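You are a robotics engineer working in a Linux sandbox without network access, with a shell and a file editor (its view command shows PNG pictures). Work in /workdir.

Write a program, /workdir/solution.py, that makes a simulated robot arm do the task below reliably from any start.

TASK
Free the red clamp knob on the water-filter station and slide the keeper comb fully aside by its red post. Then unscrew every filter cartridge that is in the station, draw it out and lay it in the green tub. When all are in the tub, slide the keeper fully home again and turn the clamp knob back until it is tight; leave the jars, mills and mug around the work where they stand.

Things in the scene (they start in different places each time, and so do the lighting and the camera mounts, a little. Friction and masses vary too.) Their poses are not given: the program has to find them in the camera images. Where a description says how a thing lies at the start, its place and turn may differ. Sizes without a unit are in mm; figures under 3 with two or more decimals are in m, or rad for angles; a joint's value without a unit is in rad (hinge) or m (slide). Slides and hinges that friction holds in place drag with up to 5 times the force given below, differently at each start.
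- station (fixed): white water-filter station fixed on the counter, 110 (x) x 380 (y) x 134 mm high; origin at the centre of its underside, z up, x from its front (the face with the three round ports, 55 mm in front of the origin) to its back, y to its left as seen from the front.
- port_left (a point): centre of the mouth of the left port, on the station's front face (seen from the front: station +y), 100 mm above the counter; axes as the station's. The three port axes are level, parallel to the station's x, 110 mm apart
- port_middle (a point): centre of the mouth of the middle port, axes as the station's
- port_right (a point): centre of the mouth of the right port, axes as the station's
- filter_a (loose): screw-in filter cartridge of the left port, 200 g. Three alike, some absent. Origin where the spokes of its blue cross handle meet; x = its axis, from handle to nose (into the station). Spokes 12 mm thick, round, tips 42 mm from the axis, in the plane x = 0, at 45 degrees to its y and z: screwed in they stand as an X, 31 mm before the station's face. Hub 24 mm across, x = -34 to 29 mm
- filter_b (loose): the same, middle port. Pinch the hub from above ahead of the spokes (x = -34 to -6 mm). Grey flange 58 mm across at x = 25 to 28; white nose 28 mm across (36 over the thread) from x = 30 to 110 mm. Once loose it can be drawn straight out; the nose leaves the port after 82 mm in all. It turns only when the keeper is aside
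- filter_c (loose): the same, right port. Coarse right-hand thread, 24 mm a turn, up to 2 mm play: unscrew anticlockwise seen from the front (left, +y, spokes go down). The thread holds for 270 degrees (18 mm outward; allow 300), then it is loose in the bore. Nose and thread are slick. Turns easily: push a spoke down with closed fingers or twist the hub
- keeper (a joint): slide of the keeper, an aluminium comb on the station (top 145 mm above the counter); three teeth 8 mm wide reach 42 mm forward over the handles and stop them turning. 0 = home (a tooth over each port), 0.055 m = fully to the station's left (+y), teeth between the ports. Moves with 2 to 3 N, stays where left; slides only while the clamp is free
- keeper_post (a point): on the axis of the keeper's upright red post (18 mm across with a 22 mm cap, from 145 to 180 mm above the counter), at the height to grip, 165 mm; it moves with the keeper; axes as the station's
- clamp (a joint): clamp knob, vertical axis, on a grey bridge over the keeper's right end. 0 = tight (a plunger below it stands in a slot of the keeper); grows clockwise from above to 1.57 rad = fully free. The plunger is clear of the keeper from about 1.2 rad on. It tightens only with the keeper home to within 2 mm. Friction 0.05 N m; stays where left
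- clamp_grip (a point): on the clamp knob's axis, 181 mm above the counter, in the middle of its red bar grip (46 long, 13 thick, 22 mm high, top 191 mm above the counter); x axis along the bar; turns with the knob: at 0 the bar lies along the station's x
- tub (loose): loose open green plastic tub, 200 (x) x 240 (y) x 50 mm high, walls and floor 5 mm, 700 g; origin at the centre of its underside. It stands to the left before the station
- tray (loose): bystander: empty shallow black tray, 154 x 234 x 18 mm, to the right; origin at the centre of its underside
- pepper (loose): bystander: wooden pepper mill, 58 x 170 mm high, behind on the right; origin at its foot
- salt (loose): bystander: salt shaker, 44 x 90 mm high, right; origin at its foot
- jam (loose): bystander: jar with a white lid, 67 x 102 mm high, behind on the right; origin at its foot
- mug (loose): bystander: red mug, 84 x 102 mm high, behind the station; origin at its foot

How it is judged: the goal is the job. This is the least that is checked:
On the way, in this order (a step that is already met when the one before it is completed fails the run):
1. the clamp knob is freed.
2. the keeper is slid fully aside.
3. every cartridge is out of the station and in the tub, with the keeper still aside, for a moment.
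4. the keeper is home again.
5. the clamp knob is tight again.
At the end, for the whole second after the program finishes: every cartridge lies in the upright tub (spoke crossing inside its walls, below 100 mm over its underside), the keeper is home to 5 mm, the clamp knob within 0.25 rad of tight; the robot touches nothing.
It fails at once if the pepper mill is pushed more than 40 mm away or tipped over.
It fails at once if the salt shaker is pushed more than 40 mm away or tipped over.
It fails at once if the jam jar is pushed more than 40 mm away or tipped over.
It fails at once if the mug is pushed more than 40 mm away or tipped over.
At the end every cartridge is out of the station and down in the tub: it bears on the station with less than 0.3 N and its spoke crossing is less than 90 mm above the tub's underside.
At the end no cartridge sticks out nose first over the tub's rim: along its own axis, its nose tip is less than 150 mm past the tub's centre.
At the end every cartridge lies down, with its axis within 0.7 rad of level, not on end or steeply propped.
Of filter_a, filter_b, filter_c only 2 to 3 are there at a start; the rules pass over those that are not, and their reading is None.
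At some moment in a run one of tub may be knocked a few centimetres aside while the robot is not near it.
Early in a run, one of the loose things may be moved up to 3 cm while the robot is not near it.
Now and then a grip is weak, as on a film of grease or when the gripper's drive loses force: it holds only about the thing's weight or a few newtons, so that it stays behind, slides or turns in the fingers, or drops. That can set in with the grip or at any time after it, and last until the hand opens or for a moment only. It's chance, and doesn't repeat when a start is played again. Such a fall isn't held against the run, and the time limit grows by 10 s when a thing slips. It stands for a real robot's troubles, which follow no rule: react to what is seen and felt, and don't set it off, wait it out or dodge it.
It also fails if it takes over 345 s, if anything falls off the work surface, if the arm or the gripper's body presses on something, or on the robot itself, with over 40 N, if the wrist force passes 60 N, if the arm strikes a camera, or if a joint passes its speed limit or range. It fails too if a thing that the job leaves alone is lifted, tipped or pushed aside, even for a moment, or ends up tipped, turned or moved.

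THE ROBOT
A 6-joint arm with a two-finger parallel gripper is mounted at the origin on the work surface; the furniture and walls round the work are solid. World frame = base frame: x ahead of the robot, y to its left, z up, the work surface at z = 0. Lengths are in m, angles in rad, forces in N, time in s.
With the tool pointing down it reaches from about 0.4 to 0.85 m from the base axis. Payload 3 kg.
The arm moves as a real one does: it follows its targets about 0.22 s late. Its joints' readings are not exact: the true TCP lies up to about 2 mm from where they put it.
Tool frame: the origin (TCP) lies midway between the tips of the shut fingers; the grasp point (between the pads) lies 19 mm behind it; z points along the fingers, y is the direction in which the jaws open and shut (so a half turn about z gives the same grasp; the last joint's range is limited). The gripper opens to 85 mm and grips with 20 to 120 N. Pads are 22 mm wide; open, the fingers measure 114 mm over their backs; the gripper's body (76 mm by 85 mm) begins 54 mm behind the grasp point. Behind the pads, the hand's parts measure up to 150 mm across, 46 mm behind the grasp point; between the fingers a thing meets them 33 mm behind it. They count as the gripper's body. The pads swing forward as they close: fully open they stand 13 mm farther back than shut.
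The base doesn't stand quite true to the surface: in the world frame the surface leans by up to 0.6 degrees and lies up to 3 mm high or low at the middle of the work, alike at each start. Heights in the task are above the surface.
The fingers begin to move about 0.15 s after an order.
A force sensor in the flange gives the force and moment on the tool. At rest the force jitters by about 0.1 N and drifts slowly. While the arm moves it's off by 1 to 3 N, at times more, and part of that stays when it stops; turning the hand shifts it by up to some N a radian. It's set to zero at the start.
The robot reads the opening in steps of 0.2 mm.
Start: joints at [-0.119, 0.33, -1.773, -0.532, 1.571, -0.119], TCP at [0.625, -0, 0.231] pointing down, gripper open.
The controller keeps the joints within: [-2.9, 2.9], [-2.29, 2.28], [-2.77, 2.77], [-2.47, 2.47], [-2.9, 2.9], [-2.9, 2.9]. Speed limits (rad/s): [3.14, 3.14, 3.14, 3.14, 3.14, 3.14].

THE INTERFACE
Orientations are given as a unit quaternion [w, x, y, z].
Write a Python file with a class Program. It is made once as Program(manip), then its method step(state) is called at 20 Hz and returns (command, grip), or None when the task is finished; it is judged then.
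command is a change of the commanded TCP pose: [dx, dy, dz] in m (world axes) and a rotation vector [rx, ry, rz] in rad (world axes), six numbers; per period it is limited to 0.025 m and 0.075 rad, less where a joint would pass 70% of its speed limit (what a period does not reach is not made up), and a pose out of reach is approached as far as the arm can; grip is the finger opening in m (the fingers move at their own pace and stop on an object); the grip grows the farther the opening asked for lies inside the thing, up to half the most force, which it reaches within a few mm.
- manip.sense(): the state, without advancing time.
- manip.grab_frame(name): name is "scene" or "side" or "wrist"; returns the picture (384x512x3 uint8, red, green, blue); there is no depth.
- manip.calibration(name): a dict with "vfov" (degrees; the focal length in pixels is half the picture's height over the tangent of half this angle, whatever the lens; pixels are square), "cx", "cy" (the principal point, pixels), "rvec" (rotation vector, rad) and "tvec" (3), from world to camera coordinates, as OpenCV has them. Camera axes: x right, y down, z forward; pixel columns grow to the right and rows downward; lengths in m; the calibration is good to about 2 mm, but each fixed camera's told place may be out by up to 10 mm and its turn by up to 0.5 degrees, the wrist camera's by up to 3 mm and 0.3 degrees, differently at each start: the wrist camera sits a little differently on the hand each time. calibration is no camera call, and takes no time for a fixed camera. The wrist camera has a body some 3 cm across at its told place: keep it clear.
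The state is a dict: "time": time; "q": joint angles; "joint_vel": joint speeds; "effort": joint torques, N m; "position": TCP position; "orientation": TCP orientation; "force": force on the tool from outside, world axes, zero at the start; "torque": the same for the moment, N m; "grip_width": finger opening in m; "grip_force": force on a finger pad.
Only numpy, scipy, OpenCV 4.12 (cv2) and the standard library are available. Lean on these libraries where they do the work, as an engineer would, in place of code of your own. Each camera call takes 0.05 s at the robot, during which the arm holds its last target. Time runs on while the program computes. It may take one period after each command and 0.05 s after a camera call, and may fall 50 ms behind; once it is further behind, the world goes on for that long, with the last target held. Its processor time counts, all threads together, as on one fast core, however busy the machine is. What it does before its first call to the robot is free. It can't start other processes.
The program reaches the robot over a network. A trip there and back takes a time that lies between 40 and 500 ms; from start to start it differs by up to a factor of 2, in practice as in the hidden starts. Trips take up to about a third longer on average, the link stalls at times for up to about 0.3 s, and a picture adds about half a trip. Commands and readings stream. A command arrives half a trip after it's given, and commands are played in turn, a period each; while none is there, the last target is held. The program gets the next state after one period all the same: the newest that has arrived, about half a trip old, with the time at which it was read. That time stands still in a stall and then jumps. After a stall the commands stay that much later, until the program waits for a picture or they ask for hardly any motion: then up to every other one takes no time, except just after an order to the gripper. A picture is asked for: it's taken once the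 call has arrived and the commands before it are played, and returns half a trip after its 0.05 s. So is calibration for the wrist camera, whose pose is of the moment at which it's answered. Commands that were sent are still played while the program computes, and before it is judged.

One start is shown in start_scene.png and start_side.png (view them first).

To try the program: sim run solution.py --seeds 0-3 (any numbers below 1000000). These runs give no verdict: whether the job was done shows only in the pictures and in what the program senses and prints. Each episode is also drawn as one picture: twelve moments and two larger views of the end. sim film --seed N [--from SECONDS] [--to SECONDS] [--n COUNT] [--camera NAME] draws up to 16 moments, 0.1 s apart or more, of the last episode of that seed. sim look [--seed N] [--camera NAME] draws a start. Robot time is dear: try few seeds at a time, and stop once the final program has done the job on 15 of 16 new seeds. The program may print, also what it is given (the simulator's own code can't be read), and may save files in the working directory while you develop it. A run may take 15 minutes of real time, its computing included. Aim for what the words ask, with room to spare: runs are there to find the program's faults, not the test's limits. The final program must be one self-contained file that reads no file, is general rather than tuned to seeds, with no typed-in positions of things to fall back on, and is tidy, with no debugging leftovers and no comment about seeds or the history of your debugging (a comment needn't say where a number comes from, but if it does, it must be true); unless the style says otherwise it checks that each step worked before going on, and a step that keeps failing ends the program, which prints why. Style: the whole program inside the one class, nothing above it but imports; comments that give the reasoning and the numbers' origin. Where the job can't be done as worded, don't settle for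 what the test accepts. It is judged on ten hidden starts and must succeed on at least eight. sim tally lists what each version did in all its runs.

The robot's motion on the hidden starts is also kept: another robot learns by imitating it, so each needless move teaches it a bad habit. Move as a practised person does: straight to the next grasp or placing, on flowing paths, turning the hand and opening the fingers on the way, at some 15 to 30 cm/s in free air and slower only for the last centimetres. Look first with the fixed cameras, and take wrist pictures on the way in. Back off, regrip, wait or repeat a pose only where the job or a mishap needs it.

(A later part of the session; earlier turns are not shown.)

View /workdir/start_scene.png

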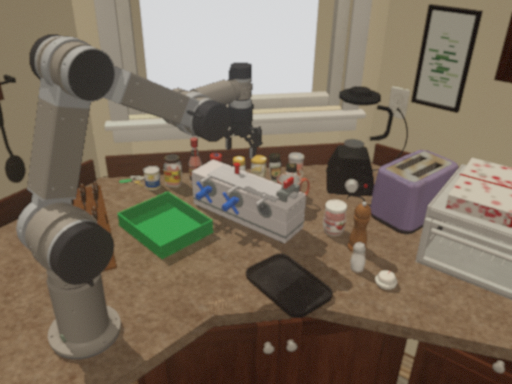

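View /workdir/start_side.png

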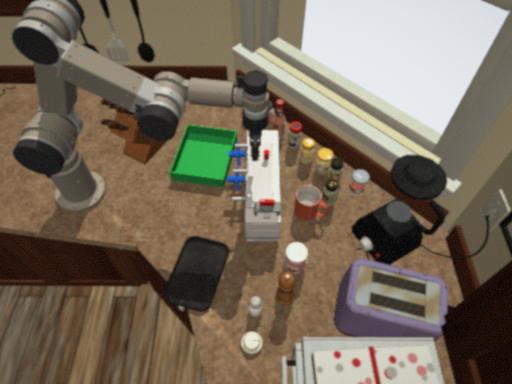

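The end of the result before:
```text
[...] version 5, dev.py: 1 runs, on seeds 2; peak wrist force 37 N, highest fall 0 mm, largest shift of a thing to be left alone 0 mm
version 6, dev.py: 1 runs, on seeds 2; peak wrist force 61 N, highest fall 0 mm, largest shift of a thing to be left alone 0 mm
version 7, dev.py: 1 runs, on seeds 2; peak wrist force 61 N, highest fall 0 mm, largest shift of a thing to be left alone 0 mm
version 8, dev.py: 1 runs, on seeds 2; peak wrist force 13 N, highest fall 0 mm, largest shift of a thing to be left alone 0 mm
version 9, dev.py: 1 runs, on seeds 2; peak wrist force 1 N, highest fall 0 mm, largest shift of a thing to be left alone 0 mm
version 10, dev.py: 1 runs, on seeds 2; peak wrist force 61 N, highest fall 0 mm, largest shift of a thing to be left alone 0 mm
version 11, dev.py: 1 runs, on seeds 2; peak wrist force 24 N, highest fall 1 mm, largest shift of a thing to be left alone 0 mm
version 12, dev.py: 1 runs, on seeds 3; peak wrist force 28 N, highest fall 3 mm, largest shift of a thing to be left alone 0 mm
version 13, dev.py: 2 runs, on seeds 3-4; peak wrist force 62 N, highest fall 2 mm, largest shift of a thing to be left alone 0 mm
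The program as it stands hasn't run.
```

```bash
cd /workdir && sed -n 298,520p solution.py
```

```bash
cd /workdir && sed -n 520,700p solution.py
```

```bash
cd /workdir && python3 rd.py 73 80 1 d/r_653_-6.pkl; python3 rd.py 0 11 2 d/r_653_-6.pkl
```

```text
            views = [self.told_view(name) for name in (*self.shift, "wrist")]
            state = self.manip.sense()
            rotation = Rotation.from_quat(state["orientation"], scalar_first=True).as_matrix()
            position = state["position"]
            wrist = views[-1]
            self.lens = wrist._replace(R=wrist.R @ rotation, t=wrist.R @ position + wrist.t)
            self.station = self.guess_station(views)
            if self.fit_station(wrist.image, rotation, position):
                break
            yield from self.go(self.at(-0.04, 0.0, 0.26))
            yield from self.arrive(0.001)
        else:
            raise RuntimeError("the station cannot be found in the pictures")
        self.shift = {name: self.align(view) for name, view in zip(self.shift, views)}
        fixed = [view._replace(c=view.c + shift) for view, shift in zip(views, self.shift.values())]
        views = fixed + [self.mounted(wrist.image, self.mount, rotation, position)]
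        self.waiting = [port for port in self.PORTS if np.median([self.blueness(v, port) for v in views]) > 0.3]
        if len(self.waiting) < 2:
            raise RuntimeError("fewer than two cartridges are seen in the station")
        self.tub = self.find_tub(views)

    def landmarks(self):
        return {"red": np.array([(*self.POST, 0.17), (*self.KNOB, 0.182)]),
                "blue": np.array([(self.SPOKES_X - 0.01, y, self.AXIS_Z) for y in self.PORTS.values()])}

    def guess_station(self, views):
        """Slides the pattern of red and blue landmarks over top-down maps of the arm's reach."""
        cell = 0.005
        grid = np.dstack(np.meshgrid(np.arange(0.2, 1.0, cell), np.arange(-0.6, 0.6, cell)))
        layers = []
        for name, points in self.landmarks().items():
            plane = np.dstack([grid, np.full(grid.shape[:2], points[:, 2].mean())])
            maps = [self.sample(self.colour(v, name).astype(np.float32), self.project(v, plane)) for v in views]
            layer = sum(np.sqrt(np.minimum(cv2.GaussianBlur(m, (0, 0), 2), 0.6)) for m in maps)
            layers += [(layer, point) for point in points]
        found = []
        for yaw in np.radians(np.arange(-45, 46, 2)):
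            turn = Rotation.from_euler("z", yaw)
            score = sum(cv2.warpAffine(layer, np.c_[np.eye(2), -turn.apply(point)[:2] / cell], layer.shape[::-1])
                        for layer, point in layers)
            found.append((score.max(), *grid.reshape(-1, 2)[score.argmax()], 0, yaw, 0, 0))
        return np.array(max(found)[1:])

    @staticmethod
    def along(segments, count):
        """Points on edges, and points just ahead of them; an edge has its bright side on the right."""
        points = np.concatenate([np.linspace(a, b, count) for a, b in segments])
        ahead = np.repeat([np.subtract(b, a) for a, b in segments], count, axis=0)
        return np.stack([points, points + 0.01 * ahead]) / 1000

    def hand_edges(self):
        """Edges of the open pads and the palm in the tool frame, fitted to wrist pictures of eight starts."""
        right = [((10.9, 44.2, -48), (10.9, 44.2, -23)), ((10.9, 49.3, -32), (10.9, 49.3, -48)),
                 ((3, 42.7, -13.6), (-5, 42.7, -13.6)), ((13.8, 13, -76.7), (13.8, 8, -76.7))]
        left = [(np.multiply(b, (1, -1, 1)), np.multiply(a, (1, -1, 1))) for a, b in right]
        return self.along(right + left, 8)

    def top_edges(self):
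        """The rim of the station's top where the keeper leaves it bare, a little inside its rounding."""
        x, y, z = 54.5, 189.5, 133.2
        return self.along([((x, 183, z), (x, 40, z)), ((x, 30, z), (x, -115, z)),
                           ((48, -y, z), (-48, -y, z)), ((-x, -184, z), (-x, -152, z)),
                           ((-x, 135, z), (-x, 184, z)), ((-48, y, z), (48, y, z))], 16)

    def normals(self, view, edges):
        pixels, ahead = self.project(view, edges)
        normal = (ahead - pixels) @ [[0, 1], [-1, 0]]
        return pixels, normal / np.linalg.norm(normal, axis=1, keepdims=True)

    def find_edges(self, view, grey, edges, reach, contrast):
        """The steepest rise across each edge point; the normal comes back zero where there is none."""
        pixels, normal = self.normals(view, edges)
        steps = np.arange(-reach, reach + 0.1, 0.25)
        profile = self.sample(grey, pixels[:, None] + steps[:, None] * normal[:, None], np.nan)
        rise = np.nan_to_num(profile[:, 6:] - profile[:, :-6])
        return pixels + steps[3:-3][rise.argmax(1), None] * normal, normal * (rise.max(1) > contrast)[:, None]

    def guess_mount(self, image):
        grey = cv2.GaussianBlur(np.log(image.mean(2, dtype=np.float32) + 15), (0, 0), 0.7)
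        edges = self.hand_edges()
        offsets = np.array(list(itertools.product(np.arange(-8, 9) * 0.0005, repeat=3)))
        pixels, normal = self.project(self.lens, edges[0] - offsets[:, None]), self.normals(self.lens, edges)[1]
        rise = self.sample(grey, pixels + normal) - self.sample(grey, pixels - normal)
        return np.r_[offsets[np.clip(rise, 0, 0.4).sum(1).argmax()], 0, 0, 0]

    def post_offset(self, view, station):
        """How far the red blob nearest the post's cap lies from where the cap should be."""
        cap = self.place(station, (*self.POST, 0.178))
        _, _, stats, centres = cv2.connectedComponentsWithStats(self.colour(view, "red"))
        blobs = self.on_level(view, centres[1:][stats[1:, cv2.CC_STAT_AREA] > 200], cap[2])
        return min(blobs - cap, key=np.linalg.norm, default=np.ones(3))[:2]

    def fit_station(self, image, *tool):
        """Fits the station and the camera's mount to one wrist picture of the top's rim and the fingers.

        Seeing both at once gives the station's place relative to the real fingers, to about 1 mm.
        """
        hand, top, in_tool = self.hand_edges(), self.top_edges(), (np.eye(3), np.zeros(3))
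        smooth = cv2.GaussianBlur(image.astype(np.float32), (0, 0), 0.7)
        bright = smooth.min(2)
        pale = 200 * bright / (smooth.max(2) + 5)    # blind to shadows, for the wide searches
        x = np.r_[self.station, self.guess_mount(image)]
        x[:2] += np.clip(self.post_offset(self.mounted(image, x[6:], *tool), x[:6]), -0.03, 0.03)
        # The counter's height and lean and the mount's errors are small by the task's limits.
        spread = np.r_[1, 1, 0.002, 1, 0.004, 0.004, [0.002] * 6]

        def scenes(x):
            return ((self.mounted(image, x[6:], *tool), self.place(x[:6], top)),
                    (self.mounted(image, x[6:], *in_tool), hand))

        def misfit(x):
            errors = [((self.project(view, edges[0]) - pixels) * normal).sum(1)
                      for (view, edges), (pixels, normal) in zip(scenes(x), seen)]
            return np.concatenate(errors + [self.prior(x, spread)])

        for reach, grey, loss in ((14, pale, "soft_l1"), (6, pale, "cauchy"), (3, bright, "cauchy")):
            (outer, rim), (inner, _) = scenes(x)
            seen = self.find_edges(outer, grey, rim, reach, 15), self.find_edges(inner, smooth.mean(2), hand, 3, 4)
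            fit = least_squares(misfit, x, loss=loss, x_scale=0.001, ftol=1e-4)
            x = fit.x
        found = seen[0][1].any(1)
        share = np.mean(found & (np.abs(fit.fun[:len(found)]) < 1.2))
        if share < 0.6 or np.linalg.norm(self.post_offset(self.mounted(image, x[6:], *tool), x[:6])) > 0.004:
            return False
        self.station, self.mount = x[:6], x[6:]
        return True

    def align(self, view):
        """The pixel shift that puts a fixed camera's landmarks on the station, whose place is now known."""
        shifts = np.array(list(itertools.product(np.arange(-10, 10.1, 0.5), repeat=2)))
        score = 0
        for name, points in self.landmarks().items():
            blurred = cv2.GaussianBlur(self.colour(view, name).astype(np.float32), (0, 0), 2.5)
            pixels = self.project(view, self.place(self.station, points))
            score = score + self.sample(blurred, pixels + shifts[:, None]).sum(1)
        return shifts[score.argmax()]

    def blueness(self, view, port):
        points = self.place(self.screwed_in(port), np.r_[self.core_balls[:3], self.spoke_balls][:, :3])
        blue = cv2.dilate(self.colour(view, "blue"), np.ones((3, 3))).astype(np.float32)
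        return self.sample(blue, self.project(view, points)).mean()

    # ---------------------------------------------------------------- finding the tub and the cartridges

    def fit_tub(self, views, guesses):
        """Fits the tub's outline where green meets the counter; None if that does not match."""
        seen = []
        for view in views:
            pixels = self.outline(cv2.morphologyEx(self.colour(view, "green"), cv2.MORPH_OPEN, np.ones((3, 3))))
            counter = cv2.dilate(cv2.erode(self.colour(view, "counter"), np.ones((3, 3))), np.ones((9, 9)))
            pixels = pixels[counter[pixels[:, 1], pixels[:, 0]] > 0]
            seen.append(pixels[::1 + len(pixels) // 150])
        count = sum(map(len, seen))
        if count < 40:
            return None

        def pose(x):
            counter = self.place(self.station, self.local(self.station, (*x[:2], 0)) * (1, 1, 0))
            return np.r_[x[:2], counter[2], (x[2] + np.pi / 2) % np.pi - np.pi / 2, 0, 0]

        def misfit(x, guess):
            tub = pose(x)
            gaps = [self.beyond(view, tub, [self.tub_box], pixels) + 0.5 for view, pixels in zip(views, seen)]
            return np.concatenate(gaps + [(x - guess) / (0.05, 0.05, 0.5)])

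        fits = []
        for guess in guesses:
            x = guess = guess[[0, 1, 3]]
            for loss in ("soft_l1", "cauchy"):
                fit = least_squares(misfit, x, args=(guess,), loss=loss, x_scale=(1, 1, 8), ftol=3e-3)
                x = fit.x
            fits.append(fit)
        best = min(fits, key=lambda fit: fit.cost)
        return pose(best.x) if np.mean(np.abs(best.fun[:count]) < 2.5) > 0.7 else None

    def find_tub(self, views):
        """Finds the tub afresh, starting from the largest green patch in the two fixed views."""
        patches = []
        for view in views[:2]:
            _, _, stats, centres = cv2.connectedComponentsWithStats(self.colour(view, "green"))
            patches += zip(stats[1:, cv2.CC_STAT_AREA], self.on_level(view, centres[1:], 0.025).tolist())
        tub = self.fit_tub(views, [np.r_[max(patches)[1], yaw] for yaw in (-1, 0, 1)]) if patches else None
        if tub is None:
            raise RuntimeError("the tub cannot be found in the pictures")
        return tub

    def update_tub(self, view):
        """The tub may have been knocked aside since it was last seen."""
        tub = self.fit_tub([view], [self.tub])
        self.tub = self.find_tub([*map(self.told_view, self.shift), view]) if tub is None else tub

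    def over_tub(self, points):
        return (np.abs(self.local(self.tub, points)[..., :2]) < (0.097, 0.117)).all(-1)

    def fit_cartridge(self, views, guesses, spread):
        """Refines the best of the guesses; None if nothing there looks like a handle.

        The blue outline must lie on the handle's, and no part may cover bare counter or tub.
        """
        balls, centres = np.r_[self.spoke_balls, self.core_balls], np.array(guesses)[:, :3]
        seen, lengths = [], []
        for view in views:
            bare = self.colour(view, "counter") | self.colour(view, "green")
            bare = cv2.morphologyEx(bare, cv2.MORPH_OPEN, np.ones((3, 3)))
            room = cv2.distanceTransform(1 - bare, cv2.DIST_L2, 3) - cv2.distanceTransform(bare, cv2.DIST_L2, 3)
            scale = view.f / (view.R @ centres.mean(0) + view.t)[2]
            pixels = self.outline(self.colour(view, "blue"))
            pixels = pixels[cdist(pixels, self.project(view, centres)).min(1) < (0.046 + spread[1]) * scale]
            stride = 1 + len(pixels) // 140
            seen.append((view, pixels[::stride], room, scale))
            lengths += [stride / scale] * len(pixels[::stride])
        if len(lengths) < 40:
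            return None

        def misfit(x, guess):
            """x is the pose, then the pixels by which the blue mask falls short of the true outline."""
            points = self.place(x[:6], balls[:, :3])
            gaps = [self.beyond(view, x[:6], self.handle_parts, pixels) + x[6] for view, pixels, _, _ in seen]
            covers = [np.maximum(balls[:, 3] * scale - 2 - self.sample(room, self.project(view, points), 99.0), 0)
                      for view, _, room, scale in seen]
            return np.concatenate(gaps + covers + [self.prior(x - guess, np.r_[spread, 0.3])])

        # The unknowns are counted from 1 so that the finite differences get one step size throughout.
```

```text
        # The unknowns are counted from 1 so that the finite differences get one step size throughout.
        unit = np.array([1, 1, 1, 25, 25, 25, 300]) / 100
        fits = [(least_squares(lambda d: misfit(start + (d - 1) * unit, start), np.ones(7), loss="cauchy",
                               f_scale=1.5, diff_step=0.02, ftol=2e-3, max_nfev=25), start)
                for start in np.c_[guesses, np.full(len(guesses), 0.3)]]
        best, start = min(fits, key=lambda pair: pair[0].cost)
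        matched = np.dot(np.abs(best.fun[:len(lengths)]) < 1.5, lengths)    # m, of some 0.3 for a bare handle
        return (start + (best.x - 1) * unit)[:6] if matched > 0.05 else None

    def covered(self, view, poses):
        """Mask of what the given cartridges take up in a picture."""
        mask = np.zeros(view.image.shape[:2], np.uint8)
        for pose, part in itertools.product(poses, self.handle_parts + [self.nose_part]):
            corners = self.project(view, self.place(pose, part))
            cv2.fillConvexPoly(mask, cv2.convexHull(np.round(corners).astype(np.int32)), 1)
        return cv2.dilate(mask, np.ones((5, 5)))

    def blue_spots(self, view, known, thickness):
        """Pixels deep inside blue patches that no known cartridge accounts for, the deepest first."""
        depth = cv2.distanceTransform(self.colour(view, "blue") & (1 - self.covered(view, known)), cv2.DIST_L2, 3)
        pixels = np.argwhere((depth > thickness) & (depth == cv2.dilate(depth, np.ones((21, 21)))))[:, ::-1]
        return pixels[np.argsort(-depth[pixels[:, 1], pixels[:, 0]])]

    def find_cartridge(self, view, known):
        """The clearest cartridge in a wrist picture besides the `known` ones, lying anyhow; None if there is none.

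        Tries a blue-and-white template (best score 2.6) around each blue spot: lying flat or, where the
        tub's rim or a port could hold it up, propped. What the fingers or other cartridges hide counts half.
        """
        spots = self.blue_spots(view, known, 3.5)[:4]
        if not len(spots):
            return None
        hidden = (self.covered(view, known) > 0) | (view.image.max(2) < 40)
        maps = {name: cv2.GaussianBlur(np.where(hidden, 0.5, self.colour(view, name)).astype(np.float32), (0, 0), 2)
                for name in ("blue", "white")}
        template = [("blue", 1.0, np.r_[self.spoke_balls[1::3, :3], self.spoke_balls[2::3, :3]] * 1000),
                    ("blue", 0.6, [(-28, 0, 0), (-15, 0, 0), (0, 0, 0)]),
                    ("blue", -0.2, [(-44, 0, 0)]),
                    ("white", 1.0, [(x, 0, 0) for x in (45, 60, 75, 90, 102)]),
                    ("white", -0.2, [(125, 0, 0), (85, 17, 17), (85, -17, -17), (85, 17, -17), (85, -17, 17)])]
        steps = np.array(list(itertools.product(np.arange(-3, 4) * 0.006, np.arange(-3, 4) * 0.006, [0])))
        found = []
        for prop, height, pitch, roll in (("none", 0.036, 0.1, 0.78), ("rim", 0.038, -0.3, 0.78),
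                                          ("rim", 0.075, 0.45, 0.78), ("rim", 0.075, 0.45, 0),
                                          ("port", 0.038, -0.5, 0.78), ("port", 0.095, -0.06, 0)):
            places = (self.on_level(view, spots, self.station[2] + height)[:, None] + steps).reshape(-1, 3)
            angles = np.array([(yaw, pitch, roll) for yaw in np.arange(-16, 16) * np.pi / 16])
            turns = Rotation.from_euler("ZYX", angles).as_matrix()
            tail, nose = (places[:, None] + x * turns[:, :, 0] for x in (-0.034, self.NOSE_X))
            propped = {"none": np.ones(nose.shape[:2], bool), "rim": self.over_tub(tail) != self.over_tub(nose),
                       "port": self.local(self.station, nose)[..., 0] > self.FACE_X - 0.01}[prop]
            i, j = np.nonzero(propped)
            if not len(i):
                continue
            score = 0
            for name, weight, points in template:
                points = places[i, None] + np.einsum("aij,pj->api", turns, np.divide(points, 1000))[j]
                score = score + weight * self.sample(maps[name], self.project(view, points), 0.5).mean(1)
            found.append((score.max(), *places[i[score.argmax()]], *angles[j[score.argmax()]]))
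        good = [guess for score, *guess in sorted(found, reverse=True)[:3] if score > max(1.75, max(found)[0] - 0.2)]
        return self.fit_cartridge([view], good, (0.006, 0.006, 0.008, 0.15, 0.12, 0.3)) if good else None

    def take_stock(self, view):
        """Looks for the removed cartridges in and around the tub; notes those that lie well, returns the others."""
        self.update_tub(view)
        waiting, poses = [self.screwed_in(port) for port in self.waiting], []
        while len(poses) < self.removed and (pose := self.find_cartridge(view, waiting + poses)) is not None:
            poses.append(pose)
        self.laid = [self.relative(self.tub, pose) for pose in poses if self.lies_in_tub(pose)]
        return [pose for pose in poses if not self.lies_in_tub(pose)]

    # ---------------------------------------------------------------- clamp knob and keeper

    def knob_angle(self, view):
        pixels = self.outline(self.colour(view, "red"))
        centre = self.project(view, self.place(self.station, (*self.KNOB, 0.18)))
        pixels = pixels[np.linalg.norm(pixels - centre, axis=1) < 60]
        if len(pixels) < 40:
            raise RuntimeError("the clamp knob cannot be seen")
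        angles = np.linspace(0, self.KNOB_FREE, 31)
        gaps = [self.beyond(view, self.at(*self.KNOB, 0, -a), [self.knob_box], pixels) for a in angles]
        return angles[np.minimum(np.abs(gaps), 3).sum(1).argmin()]

    def turn_knob(self, angle, end):
        """The flat pads lock onto the bar, so it has followed the hand if they are still 13 mm apart."""
        height = 0.175    # the fingertips stay 6 mm above the knob's disc
        for _ in range(self.TRIES):
            self.grip = 0.034
            yield from self.go(self.at(*self.KNOB, 0.215, -angle))
            yield from self.go(self.at(*self.KNOB, 0.205, -angle), 0.05)
            yield from self.go(self.at(*self.KNOB, height, -angle), 0.1)
            yield from self.pinch(0.009)
            past = end + 0.03 * np.sign(end - self.KNOB_FREE / 2)    # seats the knob against its stop
            yield from self.go(self.at(*self.KNOB, height, -past))
            yield from self.arrive(0.004)
            turned = 0.010 < self.state["grip_width"] < 0.014
            yield from self.release(0.036 if turned else 0.06)
            yield from self.go(self.at(*self.KNOB, 0.22, -past), 0.15)
            if turned:
                return
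            print("The clamp knob did not follow the hand; gripping it again.")
            yield from self.arrive(0.002)
            angle = self.knob_angle(self.wrist_view())
        raise RuntimeError("the clamp knob will not turn")

    def slide_keeper(self, slide, end):
        """Grips the post with the jaws along the slide, so that a pad pushes it and friction is not needed."""
        x, y = self.POST
        way, height = np.sign(end - slide), 0.154    # the fingertips stay 9 mm above the keeper

        def drag():
            return abs(self.turn(self.station).inv().apply(self.state["force"] - rest)[1])

        def reached():
            """If the jaws are forced wider than the post's 22 mm cap, the post trails the TCP."""
            trailing = max(self.state["grip_width"] - 0.022, 0) / 2
            return self.local(self.station, self.state["position"])[1] - y - way * trailing

        for _ in range(self.TRIES):
            self.grip = 0.042
            yield from self.go(self.at(x, y + slide, 0.215))
            yield from self.go(self.at(x, y + slide, 0.203), 0.06)
            yield from self.go(self.at(x, y + slide, height), 0.12)
            rest = self.state["force"].copy()
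            yield from self.pinch(0.0195)    # a light grip, about 30 N
            yield from self.go(self.at(x, y + end, height), 0.08)
            # Sideways the arm yields about 0.3 mm per N: make up for the drag, plus 1 mm to meet the stop.
            sliding = drag()
            past = 0.001 + 0.0003 * min(sliding, 16)
            for _ in range(3):
                yield from self.go(self.at(x, y + end + way * past, height), 0.02)
                for _ in range(14):
                    yield from self.tick()
                    if way * (end - reached()) < 0:
                        break
                if way * (end - reached()) < 0.0003 or drag() > sliding + 2:
                    break
                past += 0.001
            slide, held = reached(), self.state["grip_width"]
            yield from self.release(max(0.042, held + 0.01))
            yield from self.go(self.at(x, y + end, 0.215), 0.2)
            if held > 0.020 and way * (end - slide) < 0.002:
                return
            print(f"The keeper stopped at {slide * 1000:.0f} mm; gripping it again.")
        raise RuntimeError("the keeper will not slide to its stop")

    # ---------------------------------------------------------------- cartridges

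    def remove_cartridge(self, port):
        pose = yield from self.loosen(port)
        self.removed += 1
        for _ in range(self.TRIES + 1):
            if (yield from self.transfer(pose)) and self.tub_holds_all():
                return
            print(f"The {port} cartridge is not seen lying in the tub; looking for it.")
            pose = yield from self.search()
            if pose is None:
                return
        raise RuntimeError(f"the {port} cartridge cannot be brought into the tub")

    def unscrew(self, y, advance, strokes):
        """Sweeps the upright spoke over to the left with shut fingers, a quarter turn a stroke.

        Twisting the hub is no good here: the teeth and the next handle leave the hand little room to roll.
        The rubber pads lock on a spoke's round tip, so the fingers go down beside it, 31 mm right of the
        axis and 5 mm short of the tooth there, and push on its shank. The first stroke finds an X and
        starts between its upper spokes, so four strokes make 45 + 3 * 90 degrees, less the play.
        Points are in mm left of and above the port's axis, and allow for the corners that the lag cuts.
        """
        blocked = None

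        def to(turned, left, up, speed):
            x = self.SPOKES_X - min(advance + self.LEAD * turned / 360, self.THREAD + 0.004)
            if not (yield from self.go(self.at(x, y + left / 1000, self.AXIS_Z + up / 1000), speed, blocked)):
                raise InterruptedError

        self.grip = 0.0
        fresh = advance < self.LEAD / 16
        try:
            yield from to(0, 8 if fresh else -20, 90, self.FAST)
            blocked = self.force_guard(20)
```

```text
 73.02 p [-104.3  110.5  207.1] c [  9.6 105.1 211.2] F [-0.  -0.8 -0.9] T [-0.01 -0.05 -0.  ] w 42.0/42 gf 0 slide_keeper/go
 73.06 p [-94.  110.3 207.8] c [ 11.5 105.  208.8] F [ 1.3 -1.9 -0.3] T [-0.02 -0.04  0.  ] w 42.0/42 gf 0 slide_keeper/go
 73.12 p [-77.7 110.  209.1] c [ 12.  105.  205.5] F [-0.3 -0.5 -0.5] T [-0.01 -0.04 -0.01] w 42.0/42 gf 0 slide_keeper/go
 73.17 p [-67.4 109.9 209.8] c [ 12.  105.  201.6] F [-0.8 -1.3 -0.7] T [-0.   -0.03  0.  ] w 42.0/42 gf 0 slide_keeper/go
 73.21 p [-57.2 109.9 210.6] c [ 12.  105.  197.1] F [-0.2  0.  -0.3] T [-0.01 -0.04 -0.01] w 42.0/42 gf 0 slide_keeper/go
 73.28 p [-41.2 109.7 211.7] c [ 12. 105. 192.] F [ 0.9  0.2 -0.4] T [-0.01 -0.04 -0.  ] w 42.0/42 gf 0 slide_keeper/go
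 73.32 p [-31.6 109.2 212.2] c [ 12.  105.  186.7] F [ 0.6 -0.8 -0.9] T [-0.01 -0.05 -0.01] w 42.0/42 gf 0 slide_keeper/go
 73.38 p [-19.7 108.5 212.4] c [ 12.  105.  181.2] F [ 1.4 -0.3 -1.5] T [-0.   -0.05  0.  ] w 42.0/42 gf 0 slide_keeper/go
 73.40 p [-15.3 108.3 212.2] c [ 12.  105.  175.8] F [ 0.8 -0.6 -0.7] T [-0.01 -0.05  0.  ] w 42.0/42 gf 0 slide_keeper/go
 73.47 p [ -4.8 107.6 210.9] c [ 12.  105.  170.3] F [ 0.6 -0.6 -0.8] T [ 0.   -0.04 -0.01] w 42.0/42 gf 0 slide_keeper/go
 73.53 p [  0.2 107.2 209.2] c [ 12.  105.  165.1] F [ 0.5 -0.1 -0.1] T [-0.   -0.04 -0.  ] w 42.0/42 gf 0 slide_keeper/pinch/arrive
 73.57 p [  3.4 106.8 207.3] c [ 12.  105.  160.5] F [0.2 0.  0.3] T [ 0.   -0.03 -0.  ] w 42.0/42 gf 0 slide_keeper/pinch/arrive
 73.62 p [  6.2 106.4 204.4] c [ 12.  105.  157.1] F [0.5 0.6 0.5] T [-0.   -0.02  0.  ] w 42.0/42 gf 0 slide_keeper/pinch/arrive
 73.67 p [  8.2 106.1 200.9] c [ 12.  105.  155.1] F [ 0.2 -0.3 -0.5] T [ 0. -0. -0.] w 42.0/42 gf 0 slide_keeper/pinch/arrive
 73.72 p [ 10.2 105.9 197.6] c [ 12.  105.  154.2] F [-0.3  0.2 -0.6] T [-0.    0.01 -0.  ] w 42.0/42 gf 0 slide_keeper/pinch/arrive
 73.77 p [ 12.5 105.7 194.8] c [ 12. 105. 154.] F [-0.1 -0.3 -0.4] T [-0.01  0.01 -0.  ] w 42.0/42 gf 0 slide_keeper/pinch/arrive
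 73.82 p [ 14.2 105.6 191.3] c [ 12. 105. 154.] F [0.4 0.6 0.5] T [ 0.   -0.03 -0.01] w 42.0/42 gf 0 slide_keeper/pinch/arrive
 73.87 p [ 14.4 105.4 185.9] c [ 12. 105. 154.] F [-0.6 -1.2 -0.6] T [ 0.  0. -0.] w 42.0/42 gf 0 slide_keeper/pinch/arrive
 73.92 p [ 14.1 105.3 180. ] c [ 12. 105. 154.] F [-0.6 -0.4 -0.3] T [-0.    0.   -0.01] w 42.0/42 gf 0 slide_keeper/pinch/arrive
 73.97 p [ 13.7 105.2 173.5] c [ 12. 105. 154.] F [-0.1  0.4 -1.1] T [-0.    0.01 -0.  ] w 42.0/42 gf 0 slide_keeper/pinch/arrive
 74.03 p [ 13.4 105.1 168.6] c [ 12. 105. 154.] F [-0.3  0.  -0.8] T [-0.    0.02 -0.  ] w 42.0/42 gf 0 slide_keeper/pinch/arrive
 74.07 p [ 13.2 105.1 165.2] c [ 12. 105. 154.] F [-0.5  0.3 -0.8] T [0. 0. 0.] w 42.0/42 gf 0 slide_keeper/pinch/arrive
 74.12 p [ 12.9 105.1 161.5] c [ 12. 105. 154.] F [ 0.3  0.3 -0.2] T [-0.01 -0.01 -0.  ] w 42.0/42 gf 0 slide_keeper/pinch/arrive
 74.17 p [ 12.8 105.  159.3] c [ 12. 105. 154.] F [ 1.2  0.1 -0.8] T [-0.    0.01  0.  ] w 42.0/20 gf 0 slide_keeper/pinch
 74.22 p [ 12.7 105.  158. ] c [ 12. 105. 154.] F [ 0.1  0.3 -0.6] T [-0.   -0.   -0.01] w 42.0/20 gf 0 slide_keeper/pinch
 74.27 p [ 12.6 105.  156.9] c [ 12. 105. 154.] F [ 0.9 -0.3 -0. ] T [-0. -0. -0.] w 42.0/20 gf 0 slide_keeper/pinch
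 74.30 p [ 12.6 105.  156.4] c [ 12. 105. 154.] F [ 0.8 -0.5 -0.5] T [ 0.    0.   -0.01] w 42.0/20 gf 0 slide_keeper/pinch
 74.37 p [ 12.5 105.  155.7] c [ 12. 105. 154.] F [ 0.7 -0.3  0.2] T [-0.   -0.01 -0.01] w 42.0/20 gf 0 slide_keeper/pinch
 74.40 p [ 12.5 105.  155.5] c [ 12. 105. 154.] F [ 0.  -0.4 -0.1] T [-0. -0. -0.] w 42.0/20 gf 0 slide_keeper/pinch
 74.42 p [ 12.4 105.  155.3] c [ 12. 105. 154.] F [ 0.2 -0.4  0.4] T [-0.01 -0.01 -0.01] w 42.0/20 gf 0 slide_keeper/pinch
 74.42 p [ 12.4 105.  155.3] c [ 12. 105. 154.] F [ 0.2 -0.4  0.4] T [-0.01 -0.01 -0.01] w 42.0/20 gf 0 slide_keeper/pinch
 74.42 p [ 12.4 105.  155.3] c [ 12. 105. 154.] F [ 0.2 -0.4  0.4] T [-0.01 -0.01 -0.01] w 42.0/20 gf 0 slide_keeper/pinch
 74.62 p [ 12.5 105.  155. ] c [ 12. 105. 154.] F [-3.3  1.1  4.8] T [0.22 0.64 0.  ] w 20.2/20 gf 34 slide_keeper/pinch
 74.67 p [ 12.5 105.  155. ] c [ 12. 105. 154.] F [-3.4  1.8  4.5] T [0.45 0.68 0.01] w 20.2/20 gf 35 slide_keeper/pinch
 74.72 p [ 12.5 105.  155. ] c [ 12.  104.9 154. ] F [-3.5  1.9  4.7] T [0.42 0.66 0.  ] w 20.2/20 gf 35 slide_keeper/go
 74.77 p [ 12.5 105.  155. ] c [ 12.  104.2 154. ] F [-3.4  1.7  4.6] T [ 0.41  0.67 -0.  ] w 20.2/20 gf 35 slide_keeper/go
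 74.83 p [ 12.5 105.  155. ] c [ 12.  102.7 154. ] F [-3.6  1.9  4.8] T [ 0.42  0.68 -0.01] w 20.2/20 gf 35 slide_keeper/go
 74.87 p [ 12.5 105.  155. ] c [ 12.  100.3 154. ] F [-3.9  2.   4.9] T [ 0.42  0.68 -0.  ] w 20.2/20 gf 35 slide_keeper/go
 74.92 p [ 12.5 105.  155. ] c [ 12.  97. 154.] F [-3.5  1.6  4.8] T [0.42 0.68 0.  ] w 20.2/20 gf 35 slide_keeper/go
 74.96 p [ 12.5 105.  155. ] c [ 12.   93.2 154. ] F [-3.7  1.9  4.8] T [0.41 0.68 0.  ] w 20.2/20 gf 35 slide_keeper/go
 75.03 p [ 12.5 105.  155. ] c [ 12.   89.3 154. ] F [-3.5  1.8  4.8] T [ 0.41  0.68 -0.  ] w 20.2/20 gf 35 slide_keeper/go
 75.07 p [ 12.5 105.  155. ] c [ 12.   85.4 154. ] F [-3.6  1.8  4.8] T [ 0.4   0.67 -0.  ] w 20.2/20 gf 35 slide_keeper/go
 75.12 p [ 12.4 104.7 154.9] c [ 12.   81.4 154. ] F [-1.4  5.2  8.8] T [ 0.98  0.39 -0.02] w 20.2/20 gf 35 slide_keeper/go
 75.17 p [ 12.5 103.4 154.8] c [ 12.   77.5 154. ] F [-6.3  5.8 13.8] T [ 1.01  1.11 -0.01] w 20.2/20 gf 35 slide_keeper/go
 75.22 p [ 12.6 102.  154.7] c [ 12.   73.6 154. ] F [-10.9   5.8  19.3] T [1.02 1.83 0.  ] w 20.2/20 gf 36 slide_keeper/go
 75.22 p [ 12.6 102.  154.7] c [ 12.   69.6 154. ] F [-10.9   5.8  19.3] T [1.02 1.83 0.  ] w 20.2/20 gf 36 slide_keeper/go
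 75.32 p [ 12.9  97.2 154.4] c [ 12.   65.7 154. ] F [-24.7   5.9  37.6] T [1.04 4.33 0.01] w 20.2/20 gf 37 slide_keeper/go
  0.00 p [-28.    6.  229.3] c [-27.9   5.5 229.3] F [0. 0. 0.] T [-0.01  0.    0.  ] w 85.5/34 gf 0 turn_knob/go
  0.89 p [-28.    6.  229.3] c [-26.3  -0.9 228.7] F [-0.2 -0.1 -0.1] T [-0.  0.  0.] w 85.5/34 gf 0 turn_knob/go
  0.98 p [-28.    6.  229.3] c [-21.8 -18.5 227.1] F [-0.1 -0.4 -0.1] T [-0. -0. -0.] w 85.5/34 gf 0 turn_knob/go
  1.08 p [-28.    6.  229.3] c [-15.7 -42.  224.9] F [-0.1  0.1 -0.2] T [-0.01  0.01  0.01] w 78.7/34 gf 0 turn_knob/go
  1.19 p [-27.2   1.2 230.1] c [ -9.6 -66.  222.7] F [-0.9  0.5 -0.5] T [ 0.08  0.04 -0.01] w 63.8/34 gf 0 turn_knob/go
  1.28 p [-23.3 -10.9 230.1] c [ -3.4 -90.  220.5] F [ 0.2  0.5 -0.7] T [ 0.04  0.02 -0.  ] w 50.3/34 gf 0 turn_knob/go
  1.38 p [-18.2 -28.2 228.5] c [   2.8 -114.   218.3] F [-0.2  0.2  0.5] T [0.02 0.   0.01] w 36.2/34 gf 0 turn_knob/go
  1.49 p [-11.  -53.7 226.5] c [   8.3 -135.6  215.9] F [ 0.   0.2 -1.4] T [ 0.01  0.01 -0.01] w 34.1/34 gf 0 turn_knob/go
  1.58 p [ -5.6 -74.7 224.4] c [  11.4 -147.6  212.8] F [-1.3 -0.2  0.3] T [ 0.01  0.02 -0.  ] w 34.1/34 gf 0 turn_knob/go
  1.68 p [  0.4 -98.  222.3] c [  12.  -150.   208.9] F [1.4 0.  0.1] T [-0.01  0.01 -0.  ] w 34.1/34 gf 0 turn_knob/go
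  1.79 p [   6.  -121.1  219.6] c [  12.  -150.   203.3] F [ 0.7 -2.5  0.1] T [-0.11  0.01  0.01] w 34.1/34 gf 0 turn_knob/go
  1.88 p [   8.8 -133.9  216.7] c [  12.  -150.   194.9] F [ 0.5 -0.9 -1.3] T [-0.04 -0.01  0.  ] w 34.1/34 gf 0 turn_knob/go
  1.98 p [  10.1 -143.   211.3] c [  12.  -150.   185.2] F [ 0.5 -0.6 -0.3] T [-0.03 -0.    0.01] w 34.1/34 gf 0 turn_knob/pinch/arrive
  2.07 p [  10.  -146.1  206. ] c [  12.  -150.   177.9] F [-1.1 -0.4 -0.7] T [-0.01  0.02  0.01] w 34.1/34 gf 0 turn_knob/pinch/arrive
  2.18 p [  13.8 -149.3  202. ] c [  12.  -150.   175.2] F [ 0.4 -0.5  0.8] T [-0.03 -0.04  0.01] w 34.1/34 gf 0 turn_knob/pinch/arrive
  2.27 p [  14.2 -150.1  194.7] c [  12. -150.  175.] F [ 0.7 -0.1 -0.4] T [-0.01  0.01 -0.01] w 34.1/34 gf 0 turn_knob/pinch/arrive
  2.38 p [  13.4 -150.1  185.5] c [  12. -150.  175.] F [-0.5  0.1  0. ] T [-0.01 -0.   -0.  ] w 34.1/34 gf 0 turn_knob/pinch/arrive
  2.48 p [  12.9 -150.1  180.4] c [  12. -150.  175.] F [-0.2 -1.  -1. ] T [-0.01  0.01 -0.01] w 34.1/9 gf 0 turn_knob/pinch
  2.58 p [  12.7 -150.1  177.8] c [  12. -150.  175.] F [-0.2 -0.3 -0.8] T [0.   0.01 0.  ] w 34.1/9 gf 0 turn_knob/pinch
  2.68 p [  12.5 -150.1  176.7] c [  12. -150.  175.] F [-0.6 -0.3 -0.8] T [ 0.    0.01 -0.  ] w 34.1/9 gf 0 turn_knob/pinch
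  2.78 p [  12.4 -150.1  176.1] c [  12. -150.  175.] F [-0.3 -0.4 -0.6] T [-0.01  0.   -0.01] w 29.2/9 gf 0 turn_knob/pinch
  2.88 p [  12.4 -150.1  175.9] c [  12. -150.  175.] F [-0.3 -0.8 -0.1] T [-0.01 -0.    0.  ] w 14.5/9 gf 0 turn_knob/pinch
  2.98 p [  12.6 -149.7  176. ] c [  12. -150.  175.] F [-12.9   7.6  14.4] T [ 1.68  2.53 -0.  ] w 11.4/9 gf 63 turn_knob/pinch
  3.07 p [  12.6 -149.7  176. ] c [  12. -150.  175.] F [-13.1   6.2  13.9] T [ 1.22  2.62 -0.01] w 11.4/9 gf 63 turn_knob/go
  3.17 p [  12.6 -149.7  176. ] c [  12. -150.  175.] F [-13.2   6.7  13.9] T [ 1.23  2.62 -0.01] w 11.4/9 gf 63 turn_knob/go
  3.29 p [  12.6 -149.7  176. ] c [  12. -150.  175.] F [-13.1   6.   13.7] T [ 1.22  2.62 -0.02] w 11.4/9 gf 63 turn_knob/go
  3.39 p [  12.6 -149.7  176. ] c [  12. -150.  175.] F [-13.6   5.8  13.8] T [1.2  2.63 0.07] w 11.4/9 gf 63 turn_knob/go
  3.48 p [  12.6 -149.7  176. ] c [  12. -150.  175.] F [-12.8   6.2  14.2] T [1.14 2.63 0.08] w 11.4/9 gf 63 turn_knob/go
  3.58 p [  12.6 -149.7  176. ] c [  12. -150.  175.] F [-14.2   5.8  13.8] T [1.06 2.67 0.09] w 11.4/9 gf 63 turn_knob/go
  3.69 p [  12.6 -149.7  176. ] c [  12. -150.  175.] F [-13.5   5.4  14.2] T [0.95 2.74 0.09] w 11.4/9 gf 63 turn_knob/go
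  3.77 p [  12.6 -149.7  176. ] c [  12. -150.  175.] F [-13.6   4.3  14.5] T [0.88 2.81 0.08] w 11.4/9 gf 63 turn_knob/go
  3.88 p [  12.6 -149.7  176. ] c [  12. -150.  175.] F [-14.3   4.5  14.6] T [0.79 2.92 0.09] w 11.4/9 gf 63 turn_knob/go
  3.98 p [  12.6 -149.7  176. ] c [  12. -150.  175.] F [-14.9   2.8  14.9] T [0.72 3.05 0.09] w 11.4/9 gf 63 turn_knob/go
  4.08 p [  12.5 -149.8  176. ] c [  12. -150.  175.] F [-16.1   3.7  15.2] T [0.68 3.21 0.1 ] w 11.4/9 gf 63 turn_knob/go
  4.17 p [  12.5 -149.8  176. ] c [  12. -150.  175.] F [-15.6   3.5  14.9] T [0.65 3.34 0.1 ] w 11.4/9 gf 63 turn_knob/go
  4.29 p [  12.5 -149.8  176. ] c [  12. -150.  175.] F [-16.2   2.8  15.8] T [0.62 3.57 0.1 ] w 11.4/9 gf 63 turn_knob/arrive
  4.39 p [  12.5 -149.8  176. ] c [  12. -150.  175.] F [-18.4   2.4  15.7] T [0.61 3.76 0.1 ] w 11.4/9 gf 63 turn_knob/arrive
  4.47 p [  12.5 -149.8  176. ] c [  12. -150.  175.] F [-18.7   3.4  16.8] T [0.64 3.9  0.1 ] w 11.4/9 gf 63 turn_knob/arrive
  4.58 p [  12.5 -149.8  176. ] c [  12. -150.  175.] F [-19.9   3.2  16.8] T [0.67 4.1  0.1 ] w 11.4/9 gf 63 turn_knob/arrive
  4.67 p [  12.5 -149.8  176. ] c [  12. -150.  175.] F [-20.7   2.8  16.8] T [0.71 4.25 0.09] w 11.4/9 gf 63 turn_knob/arrive
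  4.78 p [  12.5 -149.8  176. ] c [  12. -150.  175.] F [-21.4   2.8  16.3] T [0.74 4.35 0.09] w 11.4/9 gf 63 turn_knob/arrive
  4.88 p [  12.5 -149.8  176. ] c [  12. -150.  175.] F [-21.4   3.   17.1] T [0.75 4.39 0.09] w 11.4/36 gf 64 turn_knob/release
  4.99 p [  12.5 -149.8  176. ] c [  12. -150.  175.] F [-21.8   2.7  16.5] T [0.73 4.36 0.33] w 11.4/36 gf 64 turn_knob/release
  5.08 p [  12.5 -149.8  176. ] c [  12.  -150.   176.5] F [-20.3   2.1  16.6] T [0.72 4.31 0.46] w 11.4/36 gf 64 turn_knob/go
  5.19 p [  12.6 -149.7  176. ] c [  12. -150.  184.] F [ 0.7 -1.9  0.5] T [-0.02 -0.03  0.  ] w 17.3/36 gf 0 turn_knob/go
  5.28 p [  12.5 -149.7  176. ] c [  12.  -150.   197.5] F [ 0.1 -1.7 -0.9] T [-0.02  0.01  0.01] w 29.8/36 gf 0 turn_knob/go
  5.38 p [  12.5 -149.7  176. ] c [  12.  -148.4  211. ] F [ 0.2 -2.1 -0.6] T [-0.01 -0.    0.01] w 36.0/42 gf 0 slide_keeper/go
  5.49 p [   9.9 -148.8  176. ] c [  12.  -140.4  218.3] F [-0.1 -2.2 -3.1] T [-0.01  0.03  0.01] w 36.0/42 gf 0 slide_keeper/go
  5.58 p [  10.5 -149.   186.3] c [  12.  -126.   219.4] F [ 0.3 -2.2 -1.3] T [-0.03 -0.01  0.01] w 36.0/42 gf 0 slide_keeper/go
  5.68 p [  11.2 -149.3  200.1] c [  12. -110.  219.] F [-0.4 -2.2  0. ] T [-0.03 -0.   -0.  ] w 42.0/42 gf 0 slide_keeper/go
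  5.78 p [  10.8 -147.2  209.8] c [ 12.  -94.  218.6] F [ 0.2 -3.6 -0.5] T [-0.07  0.01  0.01] w 42.0/42 gf 0 slide_keeper/go
  5.89 p [  11.7 -137.   216. ] c [ 12.  -78.  218.2] F [-0.9 -1.1 -0.1] T [-0.04  0.02  0.  ] w 42.0/42 gf 0 slide_keeper/go
  5.99 p [  14.  -124.3  221.1] c [ 12.  -62.  217.8] F [-0.8 -1.8 -0. ] T [-0.04 -0.   -0.  ] w 42.0/42 gf 0 slide_keeper/go
  6.08 p [  14.1 -111.9  221.5] c [ 12.  -46.  217.4] F [ 0.4 -2.6 -0.4] T [-0.02 -0.   -0.  ] w 42.0/42 gf 0 slide_keeper/go
  6.18 p [ 13.5 -94.8 220.7] c [ 12. -30. 217.] F [ 1.  -3.  -0.3] T [-0.02  0.   -0.  ] w 42.0/42 gf 0 slide_keeper/go
  6.28 p [ 12.9 -78.8 219.7] c [ 12.  -14.  216.6] F [ 0.3 -1.1 -0.2] T [-0.03 -0.   -0.  ] w 42.0/42 gf 0 slide_keeper/go
  6.38 p [ 12.8 -62.8 219.1] c [ 12.    2.  216.2] F [ 0.8 -1.1 -0.8] T [-0.01 -0.01 -0.  ] w 42.0/42 gf 0 slide_keeper/go
  6.49 p [ 13.  -45.5 218.8] c [ 12.   18.  215.8] F [ 0.1 -1.7 -0.6] T [-0.01 -0.   -0.01] w 42.0/42 gf 0 slide_keeper/go
  6.59 p [ 13.2 -29.5 218.4] c [ 12.   33.7 215.3] F [ 0.9 -0.9  0.9] T [-0.01 -0.01  0.  ] w 42.0/42 gf 0 slide_keeper/go
  6.68 p [ 13.3 -14.8 218. ] c [ 12.   45.4 213.7] F [-0.5  0.2 -0.8] T [-0.01  0.01 -0.01] w 42.0/42 gf 0 slide_keeper/go
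  6.78 p [ 13.5   1.1 217.7] c [ 12.   49.7 210.1] F [ 1.3 -0.4 -1.4] T [-0.01  0.02 -0.01] w 42.0/42 gf 0 slide_keeper/go
  6.88 p [ 13.7  16.5 217.8] c [ 12.   50.  204.8] F [ 0.  -0.4 -1.7] T [ 0.02 -0.   -0.01] w 42.0/42 gf 0 slide_keeper/go
  6.97 p [ 13.8  28.4 218. ] c [ 12.  50. 197.] F [ 0.5  0.5 -0.4] T [ 0.04 -0.01  0.  ] w 42.0/42 gf 0 slide_keeper/go
  7.08 p [ 14.1  37.  218.2] c [ 12.   50.  186.7] F [ 0.2 -0.3  0.3] T [ 0.02  0.03 -0.  ] w 42.0/42 gf 0 slide_keeper/go
  7.17 p [ 14.3  41.1 214.9] c [ 12.   50.  175.8] F [-0.6 -0.7 -0.2] T [-0.  0.  0.] w 42.0/42 gf 0 slide_keeper/go
  7.28 p [ 13.7  44.6 206.2] c [ 12.   50.  165.1] F [-0.3 -0.  -0.6] T [ 0.01  0.01 -0.01] w 42.0/42 gf 0 slide_keeper/pinch/arrive
  7.32 p [ 13.4  45.8 201.9] c [ 12.   50.  157.1] F [-0.6 -0.2 -0.2] T [ 0.01  0.01 -0.  ] w 42.0/42 gf 0 slide_keeper/pinch/arrive
  7.48 p [ 12.8  48.5 184.1] c [ 12.   50.  154.2] F [ 0.1 -0.1 -0.9] T [-0.    0.02 -0.  ] w 42.0/42 gf 0 slide_keeper/pinch/arrive
  7.59 p [ 12.6  49.4 174.9] c [ 12.  50. 154.] F [-0.2 -0.4 -0.2] T [-0.01 -0.01 -0.01] w 42.0/42 gf 0 slide_keeper/pinch/arrive
  7.69 p [ 12.5  49.7 166.9] c [ 12.  50. 154.] F [-0.5 -0.5 -0.9] T [-0.01  0.   -0.  ] w 42.0/42 gf 0 slide_keeper/pinch/arrive
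  7.79 p [ 12.3  49.9 160.7] c [ 12.  50. 154.] F [-0.5 -0.5 -0.6] T [ 0.   -0.   -0.01] w 42.0/42 gf 0 slide_keeper/pinch/arrive
  7.88 p [ 12.3  50.  157.5] c [ 12.  50. 154.] F [ 0.  -0.5  0. ] T [ 0.    0.01 -0.  ] w 42.0/20 gf 0 slide_keeper/pinch
  7.99 p [ 12.3  50.  155.8] c [ 12.  50. 154.] F [-0.3 -0.1 -0.4] T [-0.01  0.01 -0.01] w 42.0/20 gf 0 slide_keeper/pinch
  8.08 p [ 12.3  50.1 155.2] c [ 12.  50. 154.] F [-0.1 -0.5 -0.3] T [-0.01  0.01 -0.01] w 42.0/20 gf 0 slide_keeper/pinch
  8.18 p [ 12.3  50.1 154.9] c [ 12.  50. 154.] F [-0.1 -0.5 -0.7] T [-0.    0.01 -0.01] w 32.4/20 gf 0 slide_keeper/pinch
  8.28 p [ 12.4  50.5 154.9] c [ 12.  50. 154.] F [-2.8  4.6  3.8] T [0.8 0.4 0. ] w 20.2/20 gf 32 slide_keeper/pinch
  8.38 p [ 12.4  50.5 154.9] c [ 12.   50.1 154. ] F [-3.2  2.9  3.5] T [ 0.63  0.52 -0.01] w 20.2/20 gf 35 slide_keeper/go
  8.47 p [ 12.4  50.5 154.9] c [ 12.   52.3 154. ] F [-3.   2.8  3.5] T [0.63 0.53 0.  ] w 20.2/20 gf 35 slide_keeper/go
  8.58 p [ 12.4  50.5 154.9] c [ 12.  58. 154.] F [-3.1  3.   3.4] T [ 0.63  0.52 -0.  ] w 20.2/20 gf 35 slide_keeper/go
  8.69 p [ 12.4  50.5 154.9] c [ 12.   65.7 154. ] F [-3.   3.2  3.4] T [0.62 0.52 0.  ] w 20.2/20 gf 35 slide_keeper/go
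  8.79 p [ 12.3  50.8 154.9] c [ 12.   73.6 154. ] F [-0.7 -5.3  2.4] T [-0.84  0.12 -0.01] w 20.2/20 gf 35 slide_keeper/go
  8.88 p [ 12.2  53.4 154.7] c [ 12.   81.4 154. ] F [ 2.2 -6.6 10.7] T [-0.9  -0.48 -0.03] w 20.2/20 gf 35 slide_keeper/go
  8.99 p [ 12.1  60.  154.7] c [ 12.   89.3 154. ] F [12.3 -6.3 15.6] T [-0.9  -2.05 -0.03] w 20.2/20 gf 35 slide_keeper/go
  9.09 p [ 12.   66.9 154.7] c [ 12.  97. 154.] F [18.5 -6.  15.5] T [-0.9  -3.23 -0.04] w 20.2/20 gf 35 slide_keeper/go
  9.17 p [ 12.   72.4 154.7] c [ 12.  103.3 154. ] F [16.8 -5.9 16.1] T [-0.89 -2.88 -0.04] w 20.2/20 gf 35 slide_keeper/go
  9.28 p [ 12.1  80.7 154.7] c [ 12.  106.6 154. ] F [12.4 -6.5 14.8] T [-0.91 -2.28 -0.04] w 20.2/20 gf 35 slide_keeper
  9.39 p [ 12.2  89.6 154.7] c [ 12.  107.6 154. ] F [ 8.9 -6.5 14.4] T [-0.89 -1.64 -0.04] w 20.2/20 gf 35 slide_keeper
  9.49 p [ 12.3  96.1 154.7] c [ 12.  107.8 154. ] F [ 7.2 -5.9 14.8] T [-0.86 -1.26 -0.05] w 20.2/20 gf 35 slide_keeper
  9.57 p [ 12.4 100.1 154.8] c [ 12.  107.8 154. ] F [ 6.  -5.8 14.1] T [-0.86 -1.05 -0.05] w 20.2/20 gf 35 slide_keeper
  9.68 p [ 12.4 103.3 154.8] c [ 12.  107.8 154. ] F [ 5.  -5.6 13.6] T [-0.85 -0.9  -0.04] w 20.2/20 gf 35 slide_keeper
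  9.79 p [ 12.4 104.8 154.8] c [ 12.  107.8 154. ] F [ 4.5 -5.5 13.6] T [-0.85 -0.81 -0.03] w 20.2/20 gf 35 slide_keeper
  9.88 p [ 12.4 105.3 154.8] c [ 12.  107.8 154. ] F [ 4.5 -5.9 13.9] T [-0.85 -0.79 -0.04] w 20.2/42 gf 35 slide_keeper/release
  9.98 p [ 12.4 105.6 154.8] c [ 12.  107.8 154. ] F [ 4.2 -6.  13.7] T [-0.85 -0.76 -0.03] w 20.2/42 gf 35 slide_keeper/release
 10.08 p [ 12.4 105.7 154.8] c [ 12.  107.7 155.7] F [ 3.8 -6.2 13.5] T [-0.94 -0.73 -0.02] w 20.2/42 gf 35 slide_keeper/go
 10.18 p [ 12.1 105.9 154.3] c [ 12.  107.3 164.4] F [-0.6 -0.6 -0.7] T [-0.02  0.05 -0.01] w 23.9/42 gf 0 slide_keeper/go
 10.28 p [ 10.8 106.6 152.6] c [ 12.  106.6 180.1] F [-0.2 -1.1  0.2] T [-0.    0.   -0.01] w 38.6/42 gf 0 slide_keeper/go
 10.39 p [ 10.4 106.9 152.3] c [ 11.6 105.9 197.2] F [-0.3 -0.1 -0.7] T [ 0.    0.01 -0.  ] w 42.0/0 gf 0 loosen/loosen/unscrew/to/go
 10.49 p [ 10.2 106.9 156.5] c [  5.8 106.1 208.4] F [-1.4 -0.3 -1. ] T [ 0.01  0.   -0.  ] w 42.0/0 gf 0 loosen/loosen/unscrew/to/go
 10.58 p [ 11.2 106.9 168.6] c [-10.2 108.  209. ] F [ 0.7  0.2 -1.3] T [0. 0. 0.] w 42.0/0 gf 0 loosen/loosen/unscrew/to/go
 10.68 p [ 10.8 106.9 182.7] c [-31.6 110.8 203.9] F [-0.1 -0.4 -1.6] T [-0.   -0.01 -0.  ] w 38.4/0 gf 0 loosen/loosen/unscrew/to/go
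 10.78 p [  8.2 106.8 195.2] c [-53.3 113.7 198.3] F [-0.8  0.2 -3.3] T [ 0.01  0.02 -0.01] w 24.9/0 gf 0 loosen/loosen/unscrew/to/go
 10.88 p [  0.6 106.8 205.5] c [-73.  116.2 192.2] F [ 1.1 -0.6  0.4] T [-0.02 -0.06  0.  ] w 10.0/0 gf 0 loosen/loosen/unscrew/to/go
 10.98 p [-18.5 108.7 203.8] c [-83.8 117.5 183.6] F [ 0.8 -1.  -0.6] T [-0.   -0.01 -0.  ] w 0.0/0 gf 0 loosen/loosen/unscrew/to/go
```

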